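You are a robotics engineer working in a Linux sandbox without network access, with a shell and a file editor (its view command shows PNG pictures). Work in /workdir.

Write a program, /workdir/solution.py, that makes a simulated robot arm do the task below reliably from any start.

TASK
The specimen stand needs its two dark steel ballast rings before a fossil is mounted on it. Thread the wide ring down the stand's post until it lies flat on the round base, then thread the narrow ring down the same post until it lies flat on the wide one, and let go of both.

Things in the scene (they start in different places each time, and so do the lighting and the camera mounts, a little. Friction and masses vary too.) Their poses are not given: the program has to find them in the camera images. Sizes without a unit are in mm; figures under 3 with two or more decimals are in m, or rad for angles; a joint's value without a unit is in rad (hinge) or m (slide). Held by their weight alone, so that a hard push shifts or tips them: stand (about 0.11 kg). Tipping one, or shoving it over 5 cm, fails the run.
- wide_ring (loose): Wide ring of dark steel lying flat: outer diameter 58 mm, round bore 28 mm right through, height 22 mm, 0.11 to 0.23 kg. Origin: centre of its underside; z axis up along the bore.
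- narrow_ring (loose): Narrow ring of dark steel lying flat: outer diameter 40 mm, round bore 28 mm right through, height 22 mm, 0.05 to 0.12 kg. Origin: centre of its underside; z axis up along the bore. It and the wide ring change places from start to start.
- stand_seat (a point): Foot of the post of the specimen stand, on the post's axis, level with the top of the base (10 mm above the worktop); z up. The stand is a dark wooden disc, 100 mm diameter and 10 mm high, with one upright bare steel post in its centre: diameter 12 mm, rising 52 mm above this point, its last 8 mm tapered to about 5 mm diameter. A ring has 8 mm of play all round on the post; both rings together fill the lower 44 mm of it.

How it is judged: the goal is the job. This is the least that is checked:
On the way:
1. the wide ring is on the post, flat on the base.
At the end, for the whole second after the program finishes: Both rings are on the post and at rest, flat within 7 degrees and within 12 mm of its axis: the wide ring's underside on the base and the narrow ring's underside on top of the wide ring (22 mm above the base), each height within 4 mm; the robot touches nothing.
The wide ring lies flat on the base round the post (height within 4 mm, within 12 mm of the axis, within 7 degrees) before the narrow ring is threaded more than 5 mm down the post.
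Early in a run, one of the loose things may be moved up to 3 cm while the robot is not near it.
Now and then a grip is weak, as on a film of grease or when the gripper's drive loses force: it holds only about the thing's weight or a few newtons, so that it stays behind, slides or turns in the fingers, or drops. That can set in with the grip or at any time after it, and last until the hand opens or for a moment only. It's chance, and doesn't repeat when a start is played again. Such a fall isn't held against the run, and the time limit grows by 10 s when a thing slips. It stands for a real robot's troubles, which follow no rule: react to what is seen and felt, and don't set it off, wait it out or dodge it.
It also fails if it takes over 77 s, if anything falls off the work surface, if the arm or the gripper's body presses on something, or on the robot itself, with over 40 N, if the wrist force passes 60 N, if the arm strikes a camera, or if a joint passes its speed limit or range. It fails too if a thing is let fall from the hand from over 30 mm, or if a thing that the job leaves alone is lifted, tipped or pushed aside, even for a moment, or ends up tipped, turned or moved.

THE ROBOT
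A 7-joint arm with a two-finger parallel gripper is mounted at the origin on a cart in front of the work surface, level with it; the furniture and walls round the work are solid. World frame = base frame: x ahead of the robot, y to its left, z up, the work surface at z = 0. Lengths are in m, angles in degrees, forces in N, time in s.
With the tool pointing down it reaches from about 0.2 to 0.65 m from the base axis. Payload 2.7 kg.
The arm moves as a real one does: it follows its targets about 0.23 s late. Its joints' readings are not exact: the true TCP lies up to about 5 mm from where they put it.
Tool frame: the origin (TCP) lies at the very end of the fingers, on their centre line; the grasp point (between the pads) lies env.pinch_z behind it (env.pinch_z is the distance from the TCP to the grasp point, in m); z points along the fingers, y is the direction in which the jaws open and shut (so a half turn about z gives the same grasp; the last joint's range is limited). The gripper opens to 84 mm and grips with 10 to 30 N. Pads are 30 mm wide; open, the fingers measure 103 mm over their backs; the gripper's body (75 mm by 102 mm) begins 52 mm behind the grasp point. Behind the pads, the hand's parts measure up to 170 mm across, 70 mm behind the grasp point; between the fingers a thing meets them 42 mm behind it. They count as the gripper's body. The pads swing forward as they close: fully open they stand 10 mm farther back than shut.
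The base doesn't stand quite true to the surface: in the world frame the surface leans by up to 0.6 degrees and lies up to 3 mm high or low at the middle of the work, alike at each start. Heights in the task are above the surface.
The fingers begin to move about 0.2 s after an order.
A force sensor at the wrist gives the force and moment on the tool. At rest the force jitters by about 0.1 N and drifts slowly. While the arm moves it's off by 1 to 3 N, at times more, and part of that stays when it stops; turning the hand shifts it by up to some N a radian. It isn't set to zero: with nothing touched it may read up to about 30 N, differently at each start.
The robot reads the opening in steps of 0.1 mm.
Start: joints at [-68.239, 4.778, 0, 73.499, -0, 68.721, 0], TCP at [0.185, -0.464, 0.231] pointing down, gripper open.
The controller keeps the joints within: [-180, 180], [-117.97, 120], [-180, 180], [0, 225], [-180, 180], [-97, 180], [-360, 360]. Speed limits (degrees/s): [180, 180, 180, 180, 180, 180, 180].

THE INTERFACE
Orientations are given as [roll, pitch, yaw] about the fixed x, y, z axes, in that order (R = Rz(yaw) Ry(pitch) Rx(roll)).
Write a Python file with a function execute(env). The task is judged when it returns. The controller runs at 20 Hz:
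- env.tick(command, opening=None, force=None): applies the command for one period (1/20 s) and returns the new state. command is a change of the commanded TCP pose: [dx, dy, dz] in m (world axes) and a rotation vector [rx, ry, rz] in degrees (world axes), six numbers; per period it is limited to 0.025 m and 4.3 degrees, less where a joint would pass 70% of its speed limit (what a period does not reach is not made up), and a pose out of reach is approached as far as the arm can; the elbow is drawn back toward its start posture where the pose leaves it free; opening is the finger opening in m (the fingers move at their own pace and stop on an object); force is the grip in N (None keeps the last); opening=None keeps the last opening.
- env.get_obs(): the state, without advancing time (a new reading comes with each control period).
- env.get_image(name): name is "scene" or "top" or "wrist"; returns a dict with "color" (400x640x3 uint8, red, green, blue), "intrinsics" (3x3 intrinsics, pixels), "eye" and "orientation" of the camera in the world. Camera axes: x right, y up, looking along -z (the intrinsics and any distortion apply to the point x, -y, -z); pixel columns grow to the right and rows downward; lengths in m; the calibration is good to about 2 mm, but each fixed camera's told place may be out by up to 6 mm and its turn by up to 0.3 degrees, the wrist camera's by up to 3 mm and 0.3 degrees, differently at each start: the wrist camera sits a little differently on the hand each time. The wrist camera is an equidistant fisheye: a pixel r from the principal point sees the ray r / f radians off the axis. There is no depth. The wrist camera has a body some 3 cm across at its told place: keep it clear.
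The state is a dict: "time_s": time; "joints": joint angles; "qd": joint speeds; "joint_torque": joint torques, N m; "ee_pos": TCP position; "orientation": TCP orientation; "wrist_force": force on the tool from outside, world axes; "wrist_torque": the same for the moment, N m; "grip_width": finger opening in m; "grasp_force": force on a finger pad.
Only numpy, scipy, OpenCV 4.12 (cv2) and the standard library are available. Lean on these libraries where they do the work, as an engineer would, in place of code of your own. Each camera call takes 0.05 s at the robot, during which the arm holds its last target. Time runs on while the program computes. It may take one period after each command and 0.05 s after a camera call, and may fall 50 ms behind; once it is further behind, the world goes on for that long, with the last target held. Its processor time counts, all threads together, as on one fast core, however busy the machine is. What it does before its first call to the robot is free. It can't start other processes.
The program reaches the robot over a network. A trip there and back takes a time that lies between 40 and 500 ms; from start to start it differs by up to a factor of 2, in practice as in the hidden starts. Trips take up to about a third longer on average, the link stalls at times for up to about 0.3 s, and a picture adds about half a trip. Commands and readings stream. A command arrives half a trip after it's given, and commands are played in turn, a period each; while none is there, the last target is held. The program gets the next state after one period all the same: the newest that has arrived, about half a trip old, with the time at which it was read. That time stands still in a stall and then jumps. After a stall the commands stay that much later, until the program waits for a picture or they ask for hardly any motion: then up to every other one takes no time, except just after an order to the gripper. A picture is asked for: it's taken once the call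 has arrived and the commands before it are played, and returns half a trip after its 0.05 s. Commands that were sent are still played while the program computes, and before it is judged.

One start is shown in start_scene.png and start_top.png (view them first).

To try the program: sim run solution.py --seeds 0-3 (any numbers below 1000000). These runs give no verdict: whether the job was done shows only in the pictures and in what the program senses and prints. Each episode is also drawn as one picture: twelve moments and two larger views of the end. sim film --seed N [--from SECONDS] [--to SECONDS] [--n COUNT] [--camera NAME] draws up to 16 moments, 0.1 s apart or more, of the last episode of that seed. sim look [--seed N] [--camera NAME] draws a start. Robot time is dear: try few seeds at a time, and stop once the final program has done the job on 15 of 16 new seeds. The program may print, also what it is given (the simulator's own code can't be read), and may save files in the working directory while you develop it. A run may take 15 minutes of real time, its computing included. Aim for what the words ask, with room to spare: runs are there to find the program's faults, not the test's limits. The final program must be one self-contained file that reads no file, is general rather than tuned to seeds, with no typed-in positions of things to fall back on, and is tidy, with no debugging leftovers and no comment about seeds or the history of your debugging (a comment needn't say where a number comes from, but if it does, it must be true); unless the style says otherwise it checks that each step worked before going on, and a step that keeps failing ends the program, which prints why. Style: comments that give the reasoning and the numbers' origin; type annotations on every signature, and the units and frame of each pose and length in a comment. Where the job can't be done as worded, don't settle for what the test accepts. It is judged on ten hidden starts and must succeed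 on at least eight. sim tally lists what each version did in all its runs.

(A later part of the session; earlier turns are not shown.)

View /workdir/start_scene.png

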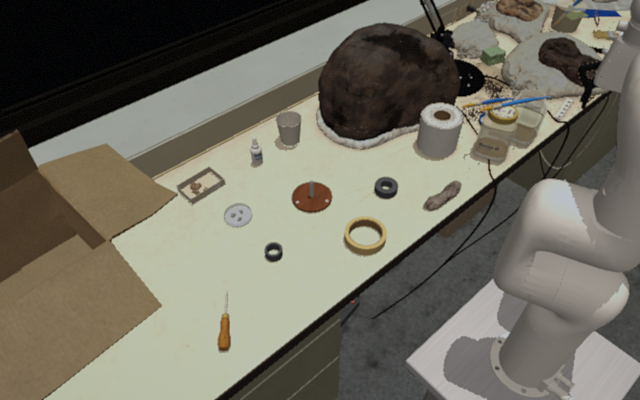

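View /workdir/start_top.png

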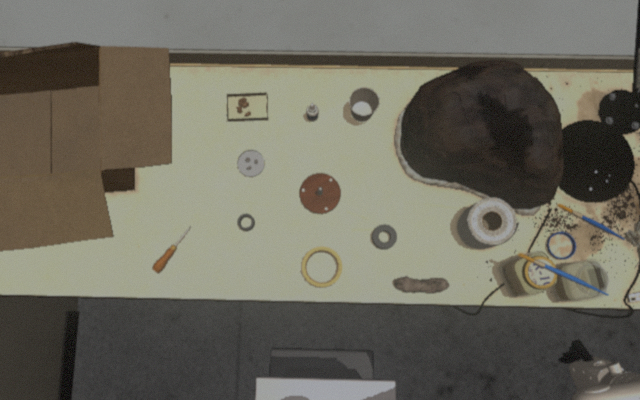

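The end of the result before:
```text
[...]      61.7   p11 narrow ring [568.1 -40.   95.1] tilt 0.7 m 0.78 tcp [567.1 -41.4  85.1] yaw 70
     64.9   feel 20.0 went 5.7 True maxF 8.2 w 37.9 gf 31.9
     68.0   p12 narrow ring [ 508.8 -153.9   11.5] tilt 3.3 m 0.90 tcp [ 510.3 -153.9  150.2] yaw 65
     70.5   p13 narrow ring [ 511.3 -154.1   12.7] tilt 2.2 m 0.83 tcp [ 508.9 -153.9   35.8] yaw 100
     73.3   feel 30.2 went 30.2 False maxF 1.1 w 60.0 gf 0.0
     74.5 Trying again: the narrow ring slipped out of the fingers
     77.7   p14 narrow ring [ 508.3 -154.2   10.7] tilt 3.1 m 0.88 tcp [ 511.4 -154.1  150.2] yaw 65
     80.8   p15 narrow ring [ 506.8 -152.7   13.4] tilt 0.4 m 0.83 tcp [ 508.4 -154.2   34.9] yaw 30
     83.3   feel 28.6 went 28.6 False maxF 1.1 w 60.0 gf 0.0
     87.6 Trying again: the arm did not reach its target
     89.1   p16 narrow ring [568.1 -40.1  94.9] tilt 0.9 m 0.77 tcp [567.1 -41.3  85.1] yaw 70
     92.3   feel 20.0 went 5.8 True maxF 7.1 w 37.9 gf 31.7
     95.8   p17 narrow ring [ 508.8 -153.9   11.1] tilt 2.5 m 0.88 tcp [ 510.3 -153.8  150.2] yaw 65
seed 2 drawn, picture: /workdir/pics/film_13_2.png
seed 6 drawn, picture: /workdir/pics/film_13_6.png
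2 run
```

```bash
cd /workdir; cat > lg.py <<'E'
import pickle,sys,numpy as np
np.set_printoptions(precision=1,suppress=True,linewidth=220)
D=pickle.load(open('d/r%s.pkl'%sys.argv[1],'rb'));a,b,k=map(float,sys.argv[2:5])
for i,o in enumerate(D['log']):
    if a<o['time_s']<b and i%k==0: print('%.2f'%o['time_s'],o['c'][:3]*1e3,o['ee_pos']*1e3,o['orientation'][2].round(1),'qd',o['qd'],'F',o['wrist_force'],'w %.1f gf %.1f'%(o['grip_width']*1e3,o['grasp_force']))
E
python3 lg.py 24219 2 9 6; echo; python3 lg.py 77637 37 47 4; echo;  python3 lg.py 77637 73.3 75.5 1
```

```text
2.25 [6.9 7.6 0. ] [ 375.1 -256.3  231.4] 14.3 qd [ 20.7   6.1   9.2   6.6  -0.8   0.5 -39. ] F [ -1.9  -4.2 -12.4] w 84.0 gf 0.0
2.54 [4.7 5.2 0. ] [ 417.3 -209.3  231.4] 32.8 qd [ 17.9  10.1   6.3  11.1  -2.7   1.2 -32. ] F [ -0.3  -3.2 -11.9] w 84.0 gf 0.0
2.85 [1.6 1.7 0. ] [ 451.7 -170.8  231.4] 47.9 qd [ 13.9   9.5   2.   10.6  -3.    1.5 -21.8] F [ -1.4  -2.3 -13.1] w 84.0 gf 0.0
3.15 [ 0.   0.  -8.4] [ 469.3 -151.   231.3] 55.6 qd [ 8.1  3.1 -3.6  3.  -0.7 -0.2 -6.7] F [  0.3  -3.3 -12.2] w 84.0 gf 0.0
3.45 [ 0.   0.  -6.7] [ 472.7 -148.4  208.3] 56.8 qd [  5.8   7.4  -5.6 -18.1  -1.9 -25.    0.7] F [ -0.7  -2.1 -12. ] w 84.0 gf 0.0
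3.75 [0. 0. 0.] [ 471.8 -148.   160.1] 56.9 qd [  5.    6.1  -5.1  -9.1  -1.1 -14.3   0.7] F [ -0.9  -2.9 -12.7] w 84.0 gf 0.0
4.05 [0. 0. 0.] [ 471.9 -147.9  150.3] 56.9 qd [ 4.3  0.2 -4.4 -0.5  0.6 -1.  -0.4] F [  0.1  -3.5 -12.8] w 84.0 gf 0.0
4.35 [0. 0. 0.] [ 472. -148.  150.] 56.9 qd [ 3.7 -0.1 -3.9 -0.   0.7 -0.1 -0.5] F [ -0.3  -3.3 -12.4] w 84.0 gf 0.0
4.65 [0. 0. 0.] [ 472. -148.  150.] 56.9 qd [ 3.4 -0.1 -3.5  0.   0.6  0.  -0.5] F [ -0.1  -3.3 -12.4] w 84.0 gf 0.0
4.95 [0. 0. 0.] [ 472. -148.  150.] 56.9 qd [ 3.  -0.  -3.2  0.1  0.5  0.1 -0.4] F [ -0.2  -3.2 -12.4] w 84.0 gf 0.0
5.25 [0. 0. 0.] [ 472. -148.  150.] 56.9 qd [ 2.7 -0.  -2.8  0.   0.5  0.  -0.3] F [ -0.2  -3.2 -12.3] w 84.0 gf 0.0
5.55 [0. 0. 0.] [ 472. -148.  150.] 56.9 qd [ 2.4 -0.  -2.5 -0.   0.4 -0.  -0.3] F [ -0.2  -3.3 -12.4] w 84.0 gf 0.0
5.84 [0. 0. 0.] [ 472. -148.  150.] 56.9 qd [ 2.2 -0.  -2.3 -0.   0.3  0.  -0.3] F [ -0.1  -3.2 -12.3] w 83.5 gf 0.0
6.15 [0. 0. 0.] [ 472. -148.  150.] 56.9 qd [ 1.9 -0.  -2.  -0.   0.4 -0.1 -0.3] F [ -0.2  -3.1 -12.3] w 78.0 gf 0.0
6.45 [0. 0. 0.] [ 472. -148.  150.] 56.9 qd [ 1.7 -0.  -1.8 -0.1  0.3 -0.  -0.2] F [ -0.2  -3.2 -12.3] w 78.0 gf 0.0
6.75 [0. 0. 0.] [ 472. -148.  150.] 56.9 qd [ 1.6 -0.  -1.6  0.   0.3  0.  -0.2] F [ -0.2  -3.2 -12.3] w 78.0 gf 0.0
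7.04 [0. 0. 0.] [ 472. -148.  150.] 56.9 qd [ 1.4 -0.  -1.5  0.   0.2  0.1 -0.2] F [ -0.2  -3.3 -12.3] w 78.0 gf 0.0
7.34 [0. 0. 0.] [ 472. -148.  150.] 56.9 qd [ 1.3 -0.  -1.3 -0.   0.2  0.  -0.1] F [ -0.3  -3.2 -12.4] w 78.0 gf 0.0
7.64 [0. 0. 0.] [ 472. -148.  150.] 56.9 qd [ 1.1 -0.  -1.2 -0.   0.2 -0.  -0.1] F [ -0.1  -3.2 -12.3] w 78.0 gf 0.0
7.95 [0. 0. 0.] [ 472. -148.  150.] 56.9 qd [ 1.   0.  -1.1 -0.   0.2  0.1 -0.1] F [ -0.2  -3.2 -12.3] w 78.0 gf 0.0
8.25 [0. 0. 0.] [ 472. -148.  150.] 56.9 qd [ 0.9 -0.1 -0.9  0.   0.2  0.  -0.1] F [ -0.3  -3.1 -12.3] w 78.0 gf 0.0
8.54 [0. 0. 0.] [ 472. -148.  150.] 56.9 qd [ 0.8 -0.  -0.8  0.1  0.1  0.  -0.1] F [ -0.2  -3.2 -12.3] w 78.0 gf 0.0

37.18 [0. 0. 0.] [ 496.9 -195.4    6. ] 40.0 qd [-0.1  0.1  0.2 -0.  -0.1 -0.2  0.1] F [-5.2 11.7  1.4] w 60.0 gf 0.0
37.38 [0. 0. 0.] [ 496.9 -195.4    6. ] 40.0 qd [-0.1  0.   0.   0.1 -0.1  0.   0. ] F [-5.1 11.7  1. ] w 56.5 gf 0.0
37.58 [0. 0. 0.] [ 497.1 -195.5    6.3] 40.0 qd [-0.2  0.   0.2  0.  -0.1  0.   0. ] F [-5.1 11.7  3.2] w 38.3 gf 31.6
37.78 [0. 0. 0.] [ 497.2 -195.5    6.3] 40.0 qd [-0.   0.2  0.1 -0.1 -0.1  0.2  0.1] F [-5.2 11.6  0.9] w 38.0 gf 28.9
37.98 [0.  0.  1.6] [ 497.1 -195.5    6.2] 40.0 qd [-0.1 -0.   0.   0.  -0.1 -0.   0. ] F [-5.2 11.6  2. ] w 38.3 gf 21.8
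38.18 [0.  0.  9.3] [ 497.  -195.4    6.3] 40.0 qd [-0.1 -0.6  0.  -0.2 -0.   1.3  0.1] F [-5.3 11.7  0.6] w 38.3 gf 21.7
38.38 [0.  0.  8.2] [ 496.2 -195.    16.6] 40.0 qd [ -0.1 -13.3   0.1   1.7  -0.2  15.3   0.1] F [-5.6 11.   0.8] w 38.3 gf 21.7
38.58 [0.3 0.7 0. ] [ 496.8 -195.3   48. ] 40.0 qd [ -0.1 -18.6   0.1   5.4  -0.2  23.    0.1] F [-5.5 11.7 -0. ] w 38.3 gf 21.7
38.78 [2.3 5.1 0. ] [ 497.7 -195.5   76.6] 40.0 qd [ 0.1 -8.4  0.2  3.4 -0.1 11.  -0.1] F [-4.9 11.6  1.3] w 38.3 gf 21.7
38.98 [3.6 7.8 0. ] [ 499.4 -190.9   84.1] 40.9 qd [ 3.3 -0.5  3.4  1.5 -1.6  2.7 -3.3] F [-5.7 11.2  0. ] w 38.3 gf 21.7
39.18 [4.  8.9 0. ] [ 507.8 -171.7   84.8] 44.7 qd [ 8.   2.5  7.3  3.8 -3.4  1.6 -7.4] F [-5.8 10.8  1.4] w 38.3 gf 21.7
39.38 [3.8 8.2 0. ] [ 521.4 -142.1   84.9] 50.4 qd [ 11.    5.1   8.9   7.7  -4.5   2.7 -10. ] F [-6.7 11.6  1.6] w 38.3 gf 21.7
39.58 [2.7 5.9 0. ] [ 536.5 -109.3   84.9] 56.8 qd [ 12.    7.5   8.3  11.1  -4.8   3.9 -11. ] F [-3.8 11.3  0.3] w 38.3 gf 21.7
39.77 [0.9 1.9 0. ] [551.1 -76.8  85. ] 63.1 qd [ 11.    8.    5.9  12.   -3.8   4.2 -10. ] F [-5.3 11.4 -0.3] w 38.3 gf 21.7
39.98 [0. 0. 0.] [561.9 -52.8  85. ] 67.7 qd [ 7.7  5.4  2.1  8.2 -1.6  2.9 -6.6] F [-4.7 11.5  0.1] w 38.3 gf 21.7
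40.18 [0. 0. 0.] [566.2 -42.7  84.9] 69.7 qd [ 3.4  1.1 -1.8  1.7  0.8  0.6 -2.2] F [-5.5 11.7  1.7] w 38.3 gf 21.7
40.39 [0. 0. 0.] [566.9 -41.4  84.9] 70.0 qd [ 2.2  0.  -2.4  0.2  1.3  0.  -1.1] F [-5.5 11.6  0.7] w 38.3 gf 21.7
40.58 [0. 0. 0.] [567.  -41.3  85. ] 70.0 qd [ 2.  -0.1 -2.3  0.   1.3 -0.  -0.9] F [-5.4 11.7  0.9] w 38.3 gf 21.7
40.75 [0. 0. 0.] [567.  -41.3  84.9] 70.0 qd [ 1.9 -0.1 -2.1 -0.1  1.2 -0.  -0.9] F [-5.5 11.7  0.8] w 38.3 gf 21.7
40.98 [0. 0. 0.] [567.  -41.3  84.9] 70.0 qd [ 1.4 -0.  -1.7 -0.   0.9  0.  -0.6] F [-5.3 11.6  0.8] w 38.3 gf 21.7
41.18 [0. 0. 0.] [567.  -41.4  84.9] 70.0 qd [ 1.5 -0.  -1.7 -0.   1.  -0.1 -0.7] F [-5.4 11.8  0.7] w 38.3 gf 21.7
41.38 [0. 0. 0.] [567.  -41.3  85. ] 70.0 qd [ 1.5 -0.  -1.7 -0.   1.  -0.1 -0.6] F [-5.5 11.7  0.8] w 38.3 gf 21.7
41.58 [0. 0. 0.] [567.  -41.4  84.9] 70.0 qd [ 1.4 -0.  -1.6  0.   1.  -0.  -0.6] F [-5.4 11.7  0.7] w 38.3 gf 21.7
41.78 [0. 0. 0.] [567.  -41.4  85. ] 70.0 qd [ 1.3 -0.  -1.5 -0.   0.8 -0.  -0.6] F [-5.4 11.7  0.8] w 38.3 gf 21.7
41.98 [0. 0. 0.] [567.  -41.3  84.9] 70.0 qd [ 1.2 -0.1 -1.4 -0.   0.8 -0.  -0.5] F [-5.4 11.7  0.8] w 38.3 gf 21.7
42.17 [0. 0. 0.] [566.9 -41.3  84.9] 70.0 qd [ 1.2 -0.1 -1.2 -0.1  0.7 -0.  -0.5] F [-5.5 11.7  0.7] w 38.3 gf 21.7
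42.38 [0. 0. 0.] [567.  -41.3  85. ] 70.0 qd [ 1.  -0.  -1.1 -0.   0.7 -0.  -0.4] F [-5.4 11.7  0.9] w 38.3 gf 21.7
42.58 [0. 0. 0.] [566.9 -41.3  84.9] 70.0 qd [ 0.9 -0.  -1.1  0.   0.6  0.  -0.4] F [-5.5 11.6  0.7] w 38.3 gf 21.7
42.78 [0. 0. 0.] [567.  -41.3  84.9] 70.0 qd [ 0.9  0.  -1.   0.   0.5  0.  -0.4] F [-5.3 11.7  0.7] w 38.3 gf 21.7
42.98 [0. 0. 0.] [566.9 -41.3  84.9] 70.0 qd [ 0.8 -0.  -0.9  0.   0.5 -0.  -0.3] F [-5.4 11.7  0.8] w 38.3 gf 21.7
43.18 [0. 0. 0.] [567.  -41.3  85. ] 70.0 qd [ 0.7  0.  -0.9  0.1  0.5 -0.  -0.3] F [-5.4 11.6  0.7] w 38.3 gf 21.7
43.59 [-2.1 -4.1  0. ] [566.9 -41.4  84.9] 70.0 qd [ 0.4  0.  -0.4 -0.   0.2  0.  -0.1] F [-5.3 11.7  0.8] w 38.3 gf 21.7
43.93 [-4.1 -8.   0. ] [566.9 -41.4  84.9] 70.0 qd [-0.1 -0.1 -0.1 -0.2 -0.  -0.1 -0.8] F [-5.3 11.7  0.9] w 38.3 gf 21.7
44.12 [-4.5 -8.8  0. ] [564.6 -45.7  84.9] 71.4 qd [ -6.8  -4.5   0.6  -6.9  -0.5  -2.5 -22.7] F [-4.8 13.3  1.8] w 38.3 gf 21.7
44.33 [-3.3 -6.4  0. ] [553.7 -67.6  84.9] 77.3 qd [-16.6  -9.2   1.2 -14.1  -1.3  -4.9 -51.7] F [-6.5 11.4  0. ] w 38.3 gf 21.7
44.53 [-0.5 -0.9  0. ] [ 537.6 -100.    85. ] 85.7 qd [-19.8  -9.3   0.8 -14.1  -1.1  -5.2 -62. ] F [-4.4 11.9  1.2] w 38.3 gf 21.7
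44.73 [ 0.   0.  -8.6] [ 522.2 -130.4   85. ] 93.5 qd [-15.8  -6.3  -0.   -9.5  -0.5  -3.7 -50.5] F [-4.9 11.7 -0.3] w 38.3 gf 21.7
44.92 [ 0.   0.  -8.6] [ 512.4 -149.4   84.7] 98.4 qd [ -5.   -0.9  -0.6  -3.5   0.1  -3.6 -18.4] F [-6.2 11.4  0.1] w 38.3 gf 21.7
45.13 [0. 0. 0.] [ 511.  -153.8   70.2] 99.7 qd [  0.4  13.5  -1.2  -5.5  -0.6 -19.1  -2.5] F [-4.2 11.3  1.6] w 38.3 gf 21.7
45.33 [0. 0. 0.] [ 510.3 -153.9   37.1] 100.0 qd [  1.1  18.   -1.4  -3.9  -0.6 -20.8   0.1] F [-6.5 11.5  1. ] w 38.3 gf 21.7
45.53 [0. 0. 0.] [ 509.2 -153.6   15.8] 100.0 qd [ 0.8  5.2 -0.9 -0.8  0.1 -6.1 -0.1] F [-5.2 11.5  0.8] w 38.3 gf 21.7
45.73 [0. 0. 0.] [ 509.6 -153.7   12.2] 100.0 qd [ 0.6  0.6 -0.6 -0.   0.4 -1.  -0.3] F [-5.1 11.8  1.1] w 38.3 gf 21.7
45.93 [ 0.   0.  -0.7] [ 509.7 -153.8   11.8] 100.0 qd [ 0.6  0.1 -0.6 -0.   0.4 -0.2 -0.3] F [-4.8 11.6  0.7] w 38.3 gf 21.7
46.13 [ 0.   0.  -0.7] [ 509.8 -153.8   11.8] 100.0 qd [ 0.5  0.2 -0.6 -0.   0.4 -0.3 -0.3] F [-5.  11.6  0.9] w 38.3 gf 21.7
46.33 [ 0.   0.  -0.7] [ 509.9 -153.8   10.4] 100.0 qd [ 0.5  1.3 -0.5 -0.1  0.3 -1.4 -0.2] F [-5.2 11.3  0.8] w 38.3 gf 21.7
46.52 [ 0.   0.  -0.7] [ 509.8 -153.8    7.9] 100.0 qd [ 0.5  1.7 -0.5 -0.1  0.3 -1.8 -0.2] F [-5.3 11.   0.8] w 38.3 gf 21.7
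46.73 [0.  0.  6.9] [ 510.2 -154.     5.5] 100.0 qd [ 0.5  1.4 -0.5  0.1  0.3 -1.8 -0.2] F [-6.  11.5  3.6] w 38.3 gf 22.7
46.93 [0. 0. 0.] [ 511.4 -154.3    4. ] 100.0 qd [ 0.4  0.8 -0.4  0.6  0.3 -2.3 -0.2] F [-6.1 11.4 10.1] w 38.3 gf 27.7

73.32 [0. 0. 0.] [ 511.3 -154.1    5.8] 100.0 qd [ 0.1  0.3 -0.2 -0.   0.2 -0.4 -0.1] F [-5.1 11.8  1.4] w 60.0 gf 0.0
73.38 [0. 0. 0.] [ 511.4 -154.1    5.7] 100.0 qd [ 0.1  0.1 -0.1  0.   0.2 -0.2 -0.1] F [-5.  11.8  1.6] w 60.0 gf 0.0
73.42 [0. 0. 0.] [ 511.4 -154.     5.7] 100.0 qd [ 0.2  0.1 -0.1  0.   0.2 -0.1 -0. ] F [-5.1 11.8  1.5] w 60.0 gf 0.0
73.47 [0. 0. 0.] [ 511.4 -154.1    5.7] 100.0 qd [ 0.1  0.  -0.2 -0.   0.1 -0.1 -0.1] F [-4.9 11.7  1.5] w 60.0 gf 0.0
73.53 [0. 0. 0.] [ 511.4 -154.1    5.6] 100.0 qd [ 0.2 -0.  -0.2 -0.   0.1 -0.  -0.1] F [-5.1 11.7  1.6] w 60.0 gf 0.0
73.58 [0. 0. 0.] [ 511.4 -154.1    5.6] 100.0 qd [ 0.1  0.  -0.1 -0.   0.1 -0.1 -0. ] F [-5.  11.7  1.5] w 60.0 gf 0.0
73.62 [0. 0. 0.] [ 511.4 -154.1    5.7] 100.0 qd [ 0.2 -0.  -0.1 -0.1  0.1 -0.  -0.1] F [-5.  11.7  1.4] w 56.5 gf 0.0
73.67 [0. 0. 0.] [ 511.4 -154.1    5.7] 100.0 qd [ 0.1 -0.  -0.1 -0.   0.1 -0.  -0. ] F [-4.9 11.7  1.5] w 47.8 gf 0.0
73.73 [0. 0. 0.] [ 511.4 -154.1    5.6] 100.0 qd [-0.   0.2  0.2  0.  -0.3 -3.9  0.1] F [-5.  13.   1.9] w 39.1 gf 1.8
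73.78 [0. 0. 0.] [ 511.7 -154.2    6. ] 100.0 qd [ 0.1  0.  -0.1  0.3  0.1 -0.4 -0.1] F [-4.5 11.5  0.7] w 37.9 gf 30.9
73.83 [0. 0. 0.] [ 511.6 -154.2    5.9] 100.0 qd [ 0.1 -0.1 -0.1  0.   0.1 -0.1 -0.1] F [-4.9 11.6  3.4] w 37.9 gf 31.3
73.88 [0. 0. 0.] [ 511.6 -154.2    5.9] 100.0 qd [ 0.1  0.  -0.1 -0.   0.1  0.  -0.1] F [-5.1 11.7  2.3] w 37.9 gf 31.2
73.92 [0. 0. 0.] [ 511.6 -154.2    5.9] 100.0 qd [ 0.1  0.  -0.2  0.   0.1 -0.  -0.1] F [-5.2 11.7  2.4] w 37.9 gf 31.2
73.97 [0.  0.  1.4] [ 511.6 -154.2    5.9] 100.0 qd [ 0.1  0.  -0.2 -0.   0.2  0.  -0.1] F [-5.2 11.8  2.3] w 37.9 gf 30.5
74.03 [0.  0.  3.8] [ 511.6 -154.2    5.9] 100.0 qd [ 0.1  0.1 -0.2 -0.1  0.   0.  -0.1] F [-4.9 11.6  1.5] w 38.7 gf 8.8
74.05 [0.  0.  5.7] [ 511.6 -154.1    5.9] 100.0 qd [ 0.1  0.2 -0.1 -0.   0.1 -0.1 -0.1] F [-4.8 11.6  1.4] w 38.9 gf 3.6
74.12 [0.  0.  7.3] [ 511.5 -154.2    5.8] 100.0 qd [ 0.1 -0.  -0.2  0.   0.1  0.1 -0. ] F [-4.8 11.7  1.6] w 38.9 gf 3.6
74.17 [0.  0.  8.4] [ 511.5 -154.1    5.9] 100.0 qd [ 0.2 -0.6 -0.1 -0.2  0.1  1.  -0. ] F [-5.3 11.9  1.2] w 38.9 gf 3.3
74.22 [0. 0. 9.] [ 511.3 -154.     6.2] 100.0 qd [ 0.1 -2.  -0.1 -0.1  0.1  2.6 -0.1] F [-5.2 11.8  0.6] w 38.9 gf 3.3
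74.28 [0.  0.  9.2] [ 511.1 -154.     7.4] 100.0 qd [ 0.1 -3.5 -0.1  0.2  0.1  4.1 -0.1] F [-5.2 11.8  0.5] w 38.9 gf 3.1
74.33 [0. 0. 9.] [ 511.1 -153.9    9.4] 100.0 qd [ 0.1 -6.1 -0.   0.3  0.1  7.2 -0.1] F [-4.6 11.5  0.1] w 38.9 gf 3.0
74.38 [0.  0.  8.4] [ 510.9 -153.9   12.6] 100.0 qd [ 0.  -9.4 -0.   0.8  0.1 10.9 -0.1] F [-4.3 10.9 -0.1] w 38.9 gf 2.7
74.43 [0.  0.  7.3] [ 510.8 -153.9   18.1] 100.0 qd [  0.  -13.1  -0.1   1.7   0.1  15.1  -0.1] F [-4.  11.5  1.1] w 38.9 gf 2.2
74.47 [0.  0.  5.7] [ 510.9 -153.9   23.3] 100.0 qd [  0.1 -15.2  -0.    2.4   0.2  17.7  -0.1] F [-3.8 12.3  0.8] w 38.9 gf 1.5
74.53 [0.  0.  3.8] [ 511.  -153.9   30.5] 100.0 qd [ -0.  -17.    0.    3.4   0.2  19.9  -0.1] F [-5.  12.3 -0.1] w 33.4 gf 0.0
74.57 [0. 0. 0.] [ 511.2 -154.    37.1] 100.0 qd [  0.1 -17.8  -0.    4.2   0.2  21.3  -0.2] F [-4.  12.7  0.3] w 32.0 gf 0.0
74.62 [0. 0. 0.] [ 511.4 -154.1   46.8] 100.0 qd [  0.1 -17.8  -0.    5.    0.2  21.9  -0.1] F [-4.1 11.3  0.8] w 32.0 gf 0.0
74.67 [0. 0. 0.] [ 511.6 -154.2   55.2] 100.0 qd [  0.1 -16.8  -0.1   5.4   0.2  21.3  -0.1] F [-5.  10.7  1.8] w 32.0 gf 0.0
74.72 [0. 0. 0.] [ 511.8 -154.2   63. ] 100.0 qd [  0.1 -15.    0.    5.4   0.1  19.5  -0.1] F [-5.  10.6 -0.2] w 32.0 gf 0.0
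74.78 [0. 0. 0.] [ 512.  -154.3   69.9] 100.0 qd [  0.  -12.3  -0.1   4.8   0.1  16.1  -0.1] F [-4.1 12.6 -0.2] w 32.0 gf 0.0
74.83 [0. 0. 0.] [ 512.2 -154.3   75.4] 100.0 qd [ 0.1 -8.9 -0.1  3.7  0.1 11.7 -0. ] F [-4.5 12.1  1.6] w 32.0 gf 0.0
74.88 [0. 0. 0.] [ 512.3 -154.3   79.1] 100.0 qd [ 0.1 -5.9 -0.1  2.3  0.1  8.  -0. ] F [-5.  11.9  1.2] w 32.0 gf 0.0
74.92 [0. 0. 0.] [ 512.2 -154.3   81.5] 100.0 qd [ 0.  -3.5 -0.   1.4  0.1  5.3 -0.1] F [-4.5 11.9  2.1] w 37.9 gf 0.0
74.97 [0. 0. 0.] [ 512.  -154.2   82.9] 100.0 qd [ 0.2 -2.1 -0.1  0.7  0.   3.4 -0. ] F [-4.9 11.5  2.1] w 45.4 gf 0.0
75.02 [0. 0. 0.] [ 511.9 -154.3   83.5] 100.0 qd [ 0.1 -1.3 -0.   0.5  0.   2.4 -0. ] F [-4.9 11.6  1.6] w 51.6 gf 0.0
75.08 [0. 0. 0.] [ 511.7 -154.2   84. ] 100.0 qd [ 0.1 -0.7 -0.1  0.3  0.1  1.4 -0. ] F [-4.7 11.6  1.5] w 59.4 gf 0.0
75.12 [0.  0.  1.5] [ 511.6 -154.1   84.2] 100.0 qd [ 0.1 -0.4 -0.   0.2  0.1  0.9 -0. ] F [-4.9 11.7  1.4] w 60.0 gf 0.0
75.17 [0.  0.  4.2] [ 511.5 -154.1   84.4] 100.0 qd [ 0.1 -0.2 -0.1  0.1  0.1  0.6 -0.1] F [-4.9 11.4  1. ] w 60.0 gf 0.0
75.22 [0.  0.  6.3] [ 511.5 -154.1   84.5] 100.0 qd [ 0.1 -0.1 -0.1  0.   0.   0.3 -0. ] F [-5.  11.4  1.2] w 60.0 gf 0.0
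75.28 [0.  0.  7.7] [ 511.5 -154.1   84.5] 100.0 qd [ 0.1 -0.  -0.  -0.   0.   0.2 -0.1] F [-5.1 11.2  0.9] w 60.0 gf 0.0
75.33 [0.  0.  8.6] [ 511.5 -154.1   84.5] 100.0 qd [ 0.1 -0.2 -0.1  0.1  0.1  0.5 -0. ] F [-5.1 11.2  1. ] w 60.0 gf 0.0
75.38 [0.  0.  8.9] [ 511.4 -154.1   84.8] 100.0 qd [ 0.1 -1.  -0.1  0.4  0.   2.1 -0. ] F [-5.3 11.3  0.9] w 60.0 gf 0.0
75.42 [0.  0.  8.6] [ 511.2 -154.    85.5] 100.0 qd [ 0.1 -2.4 -0.1  1.3  0.   4.6 -0. ] F [-5.5 11.3  0.4] w 60.0 gf 0.0
75.47 [0.  0.  7.7] [ 511.  -153.9   87.9] 100.0 qd [ 0.1 -5.3 -0.1  3.2  0.1  9.3 -0.1] F [-4.9 10.7  0.1] w 60.0 gf 0.0
```

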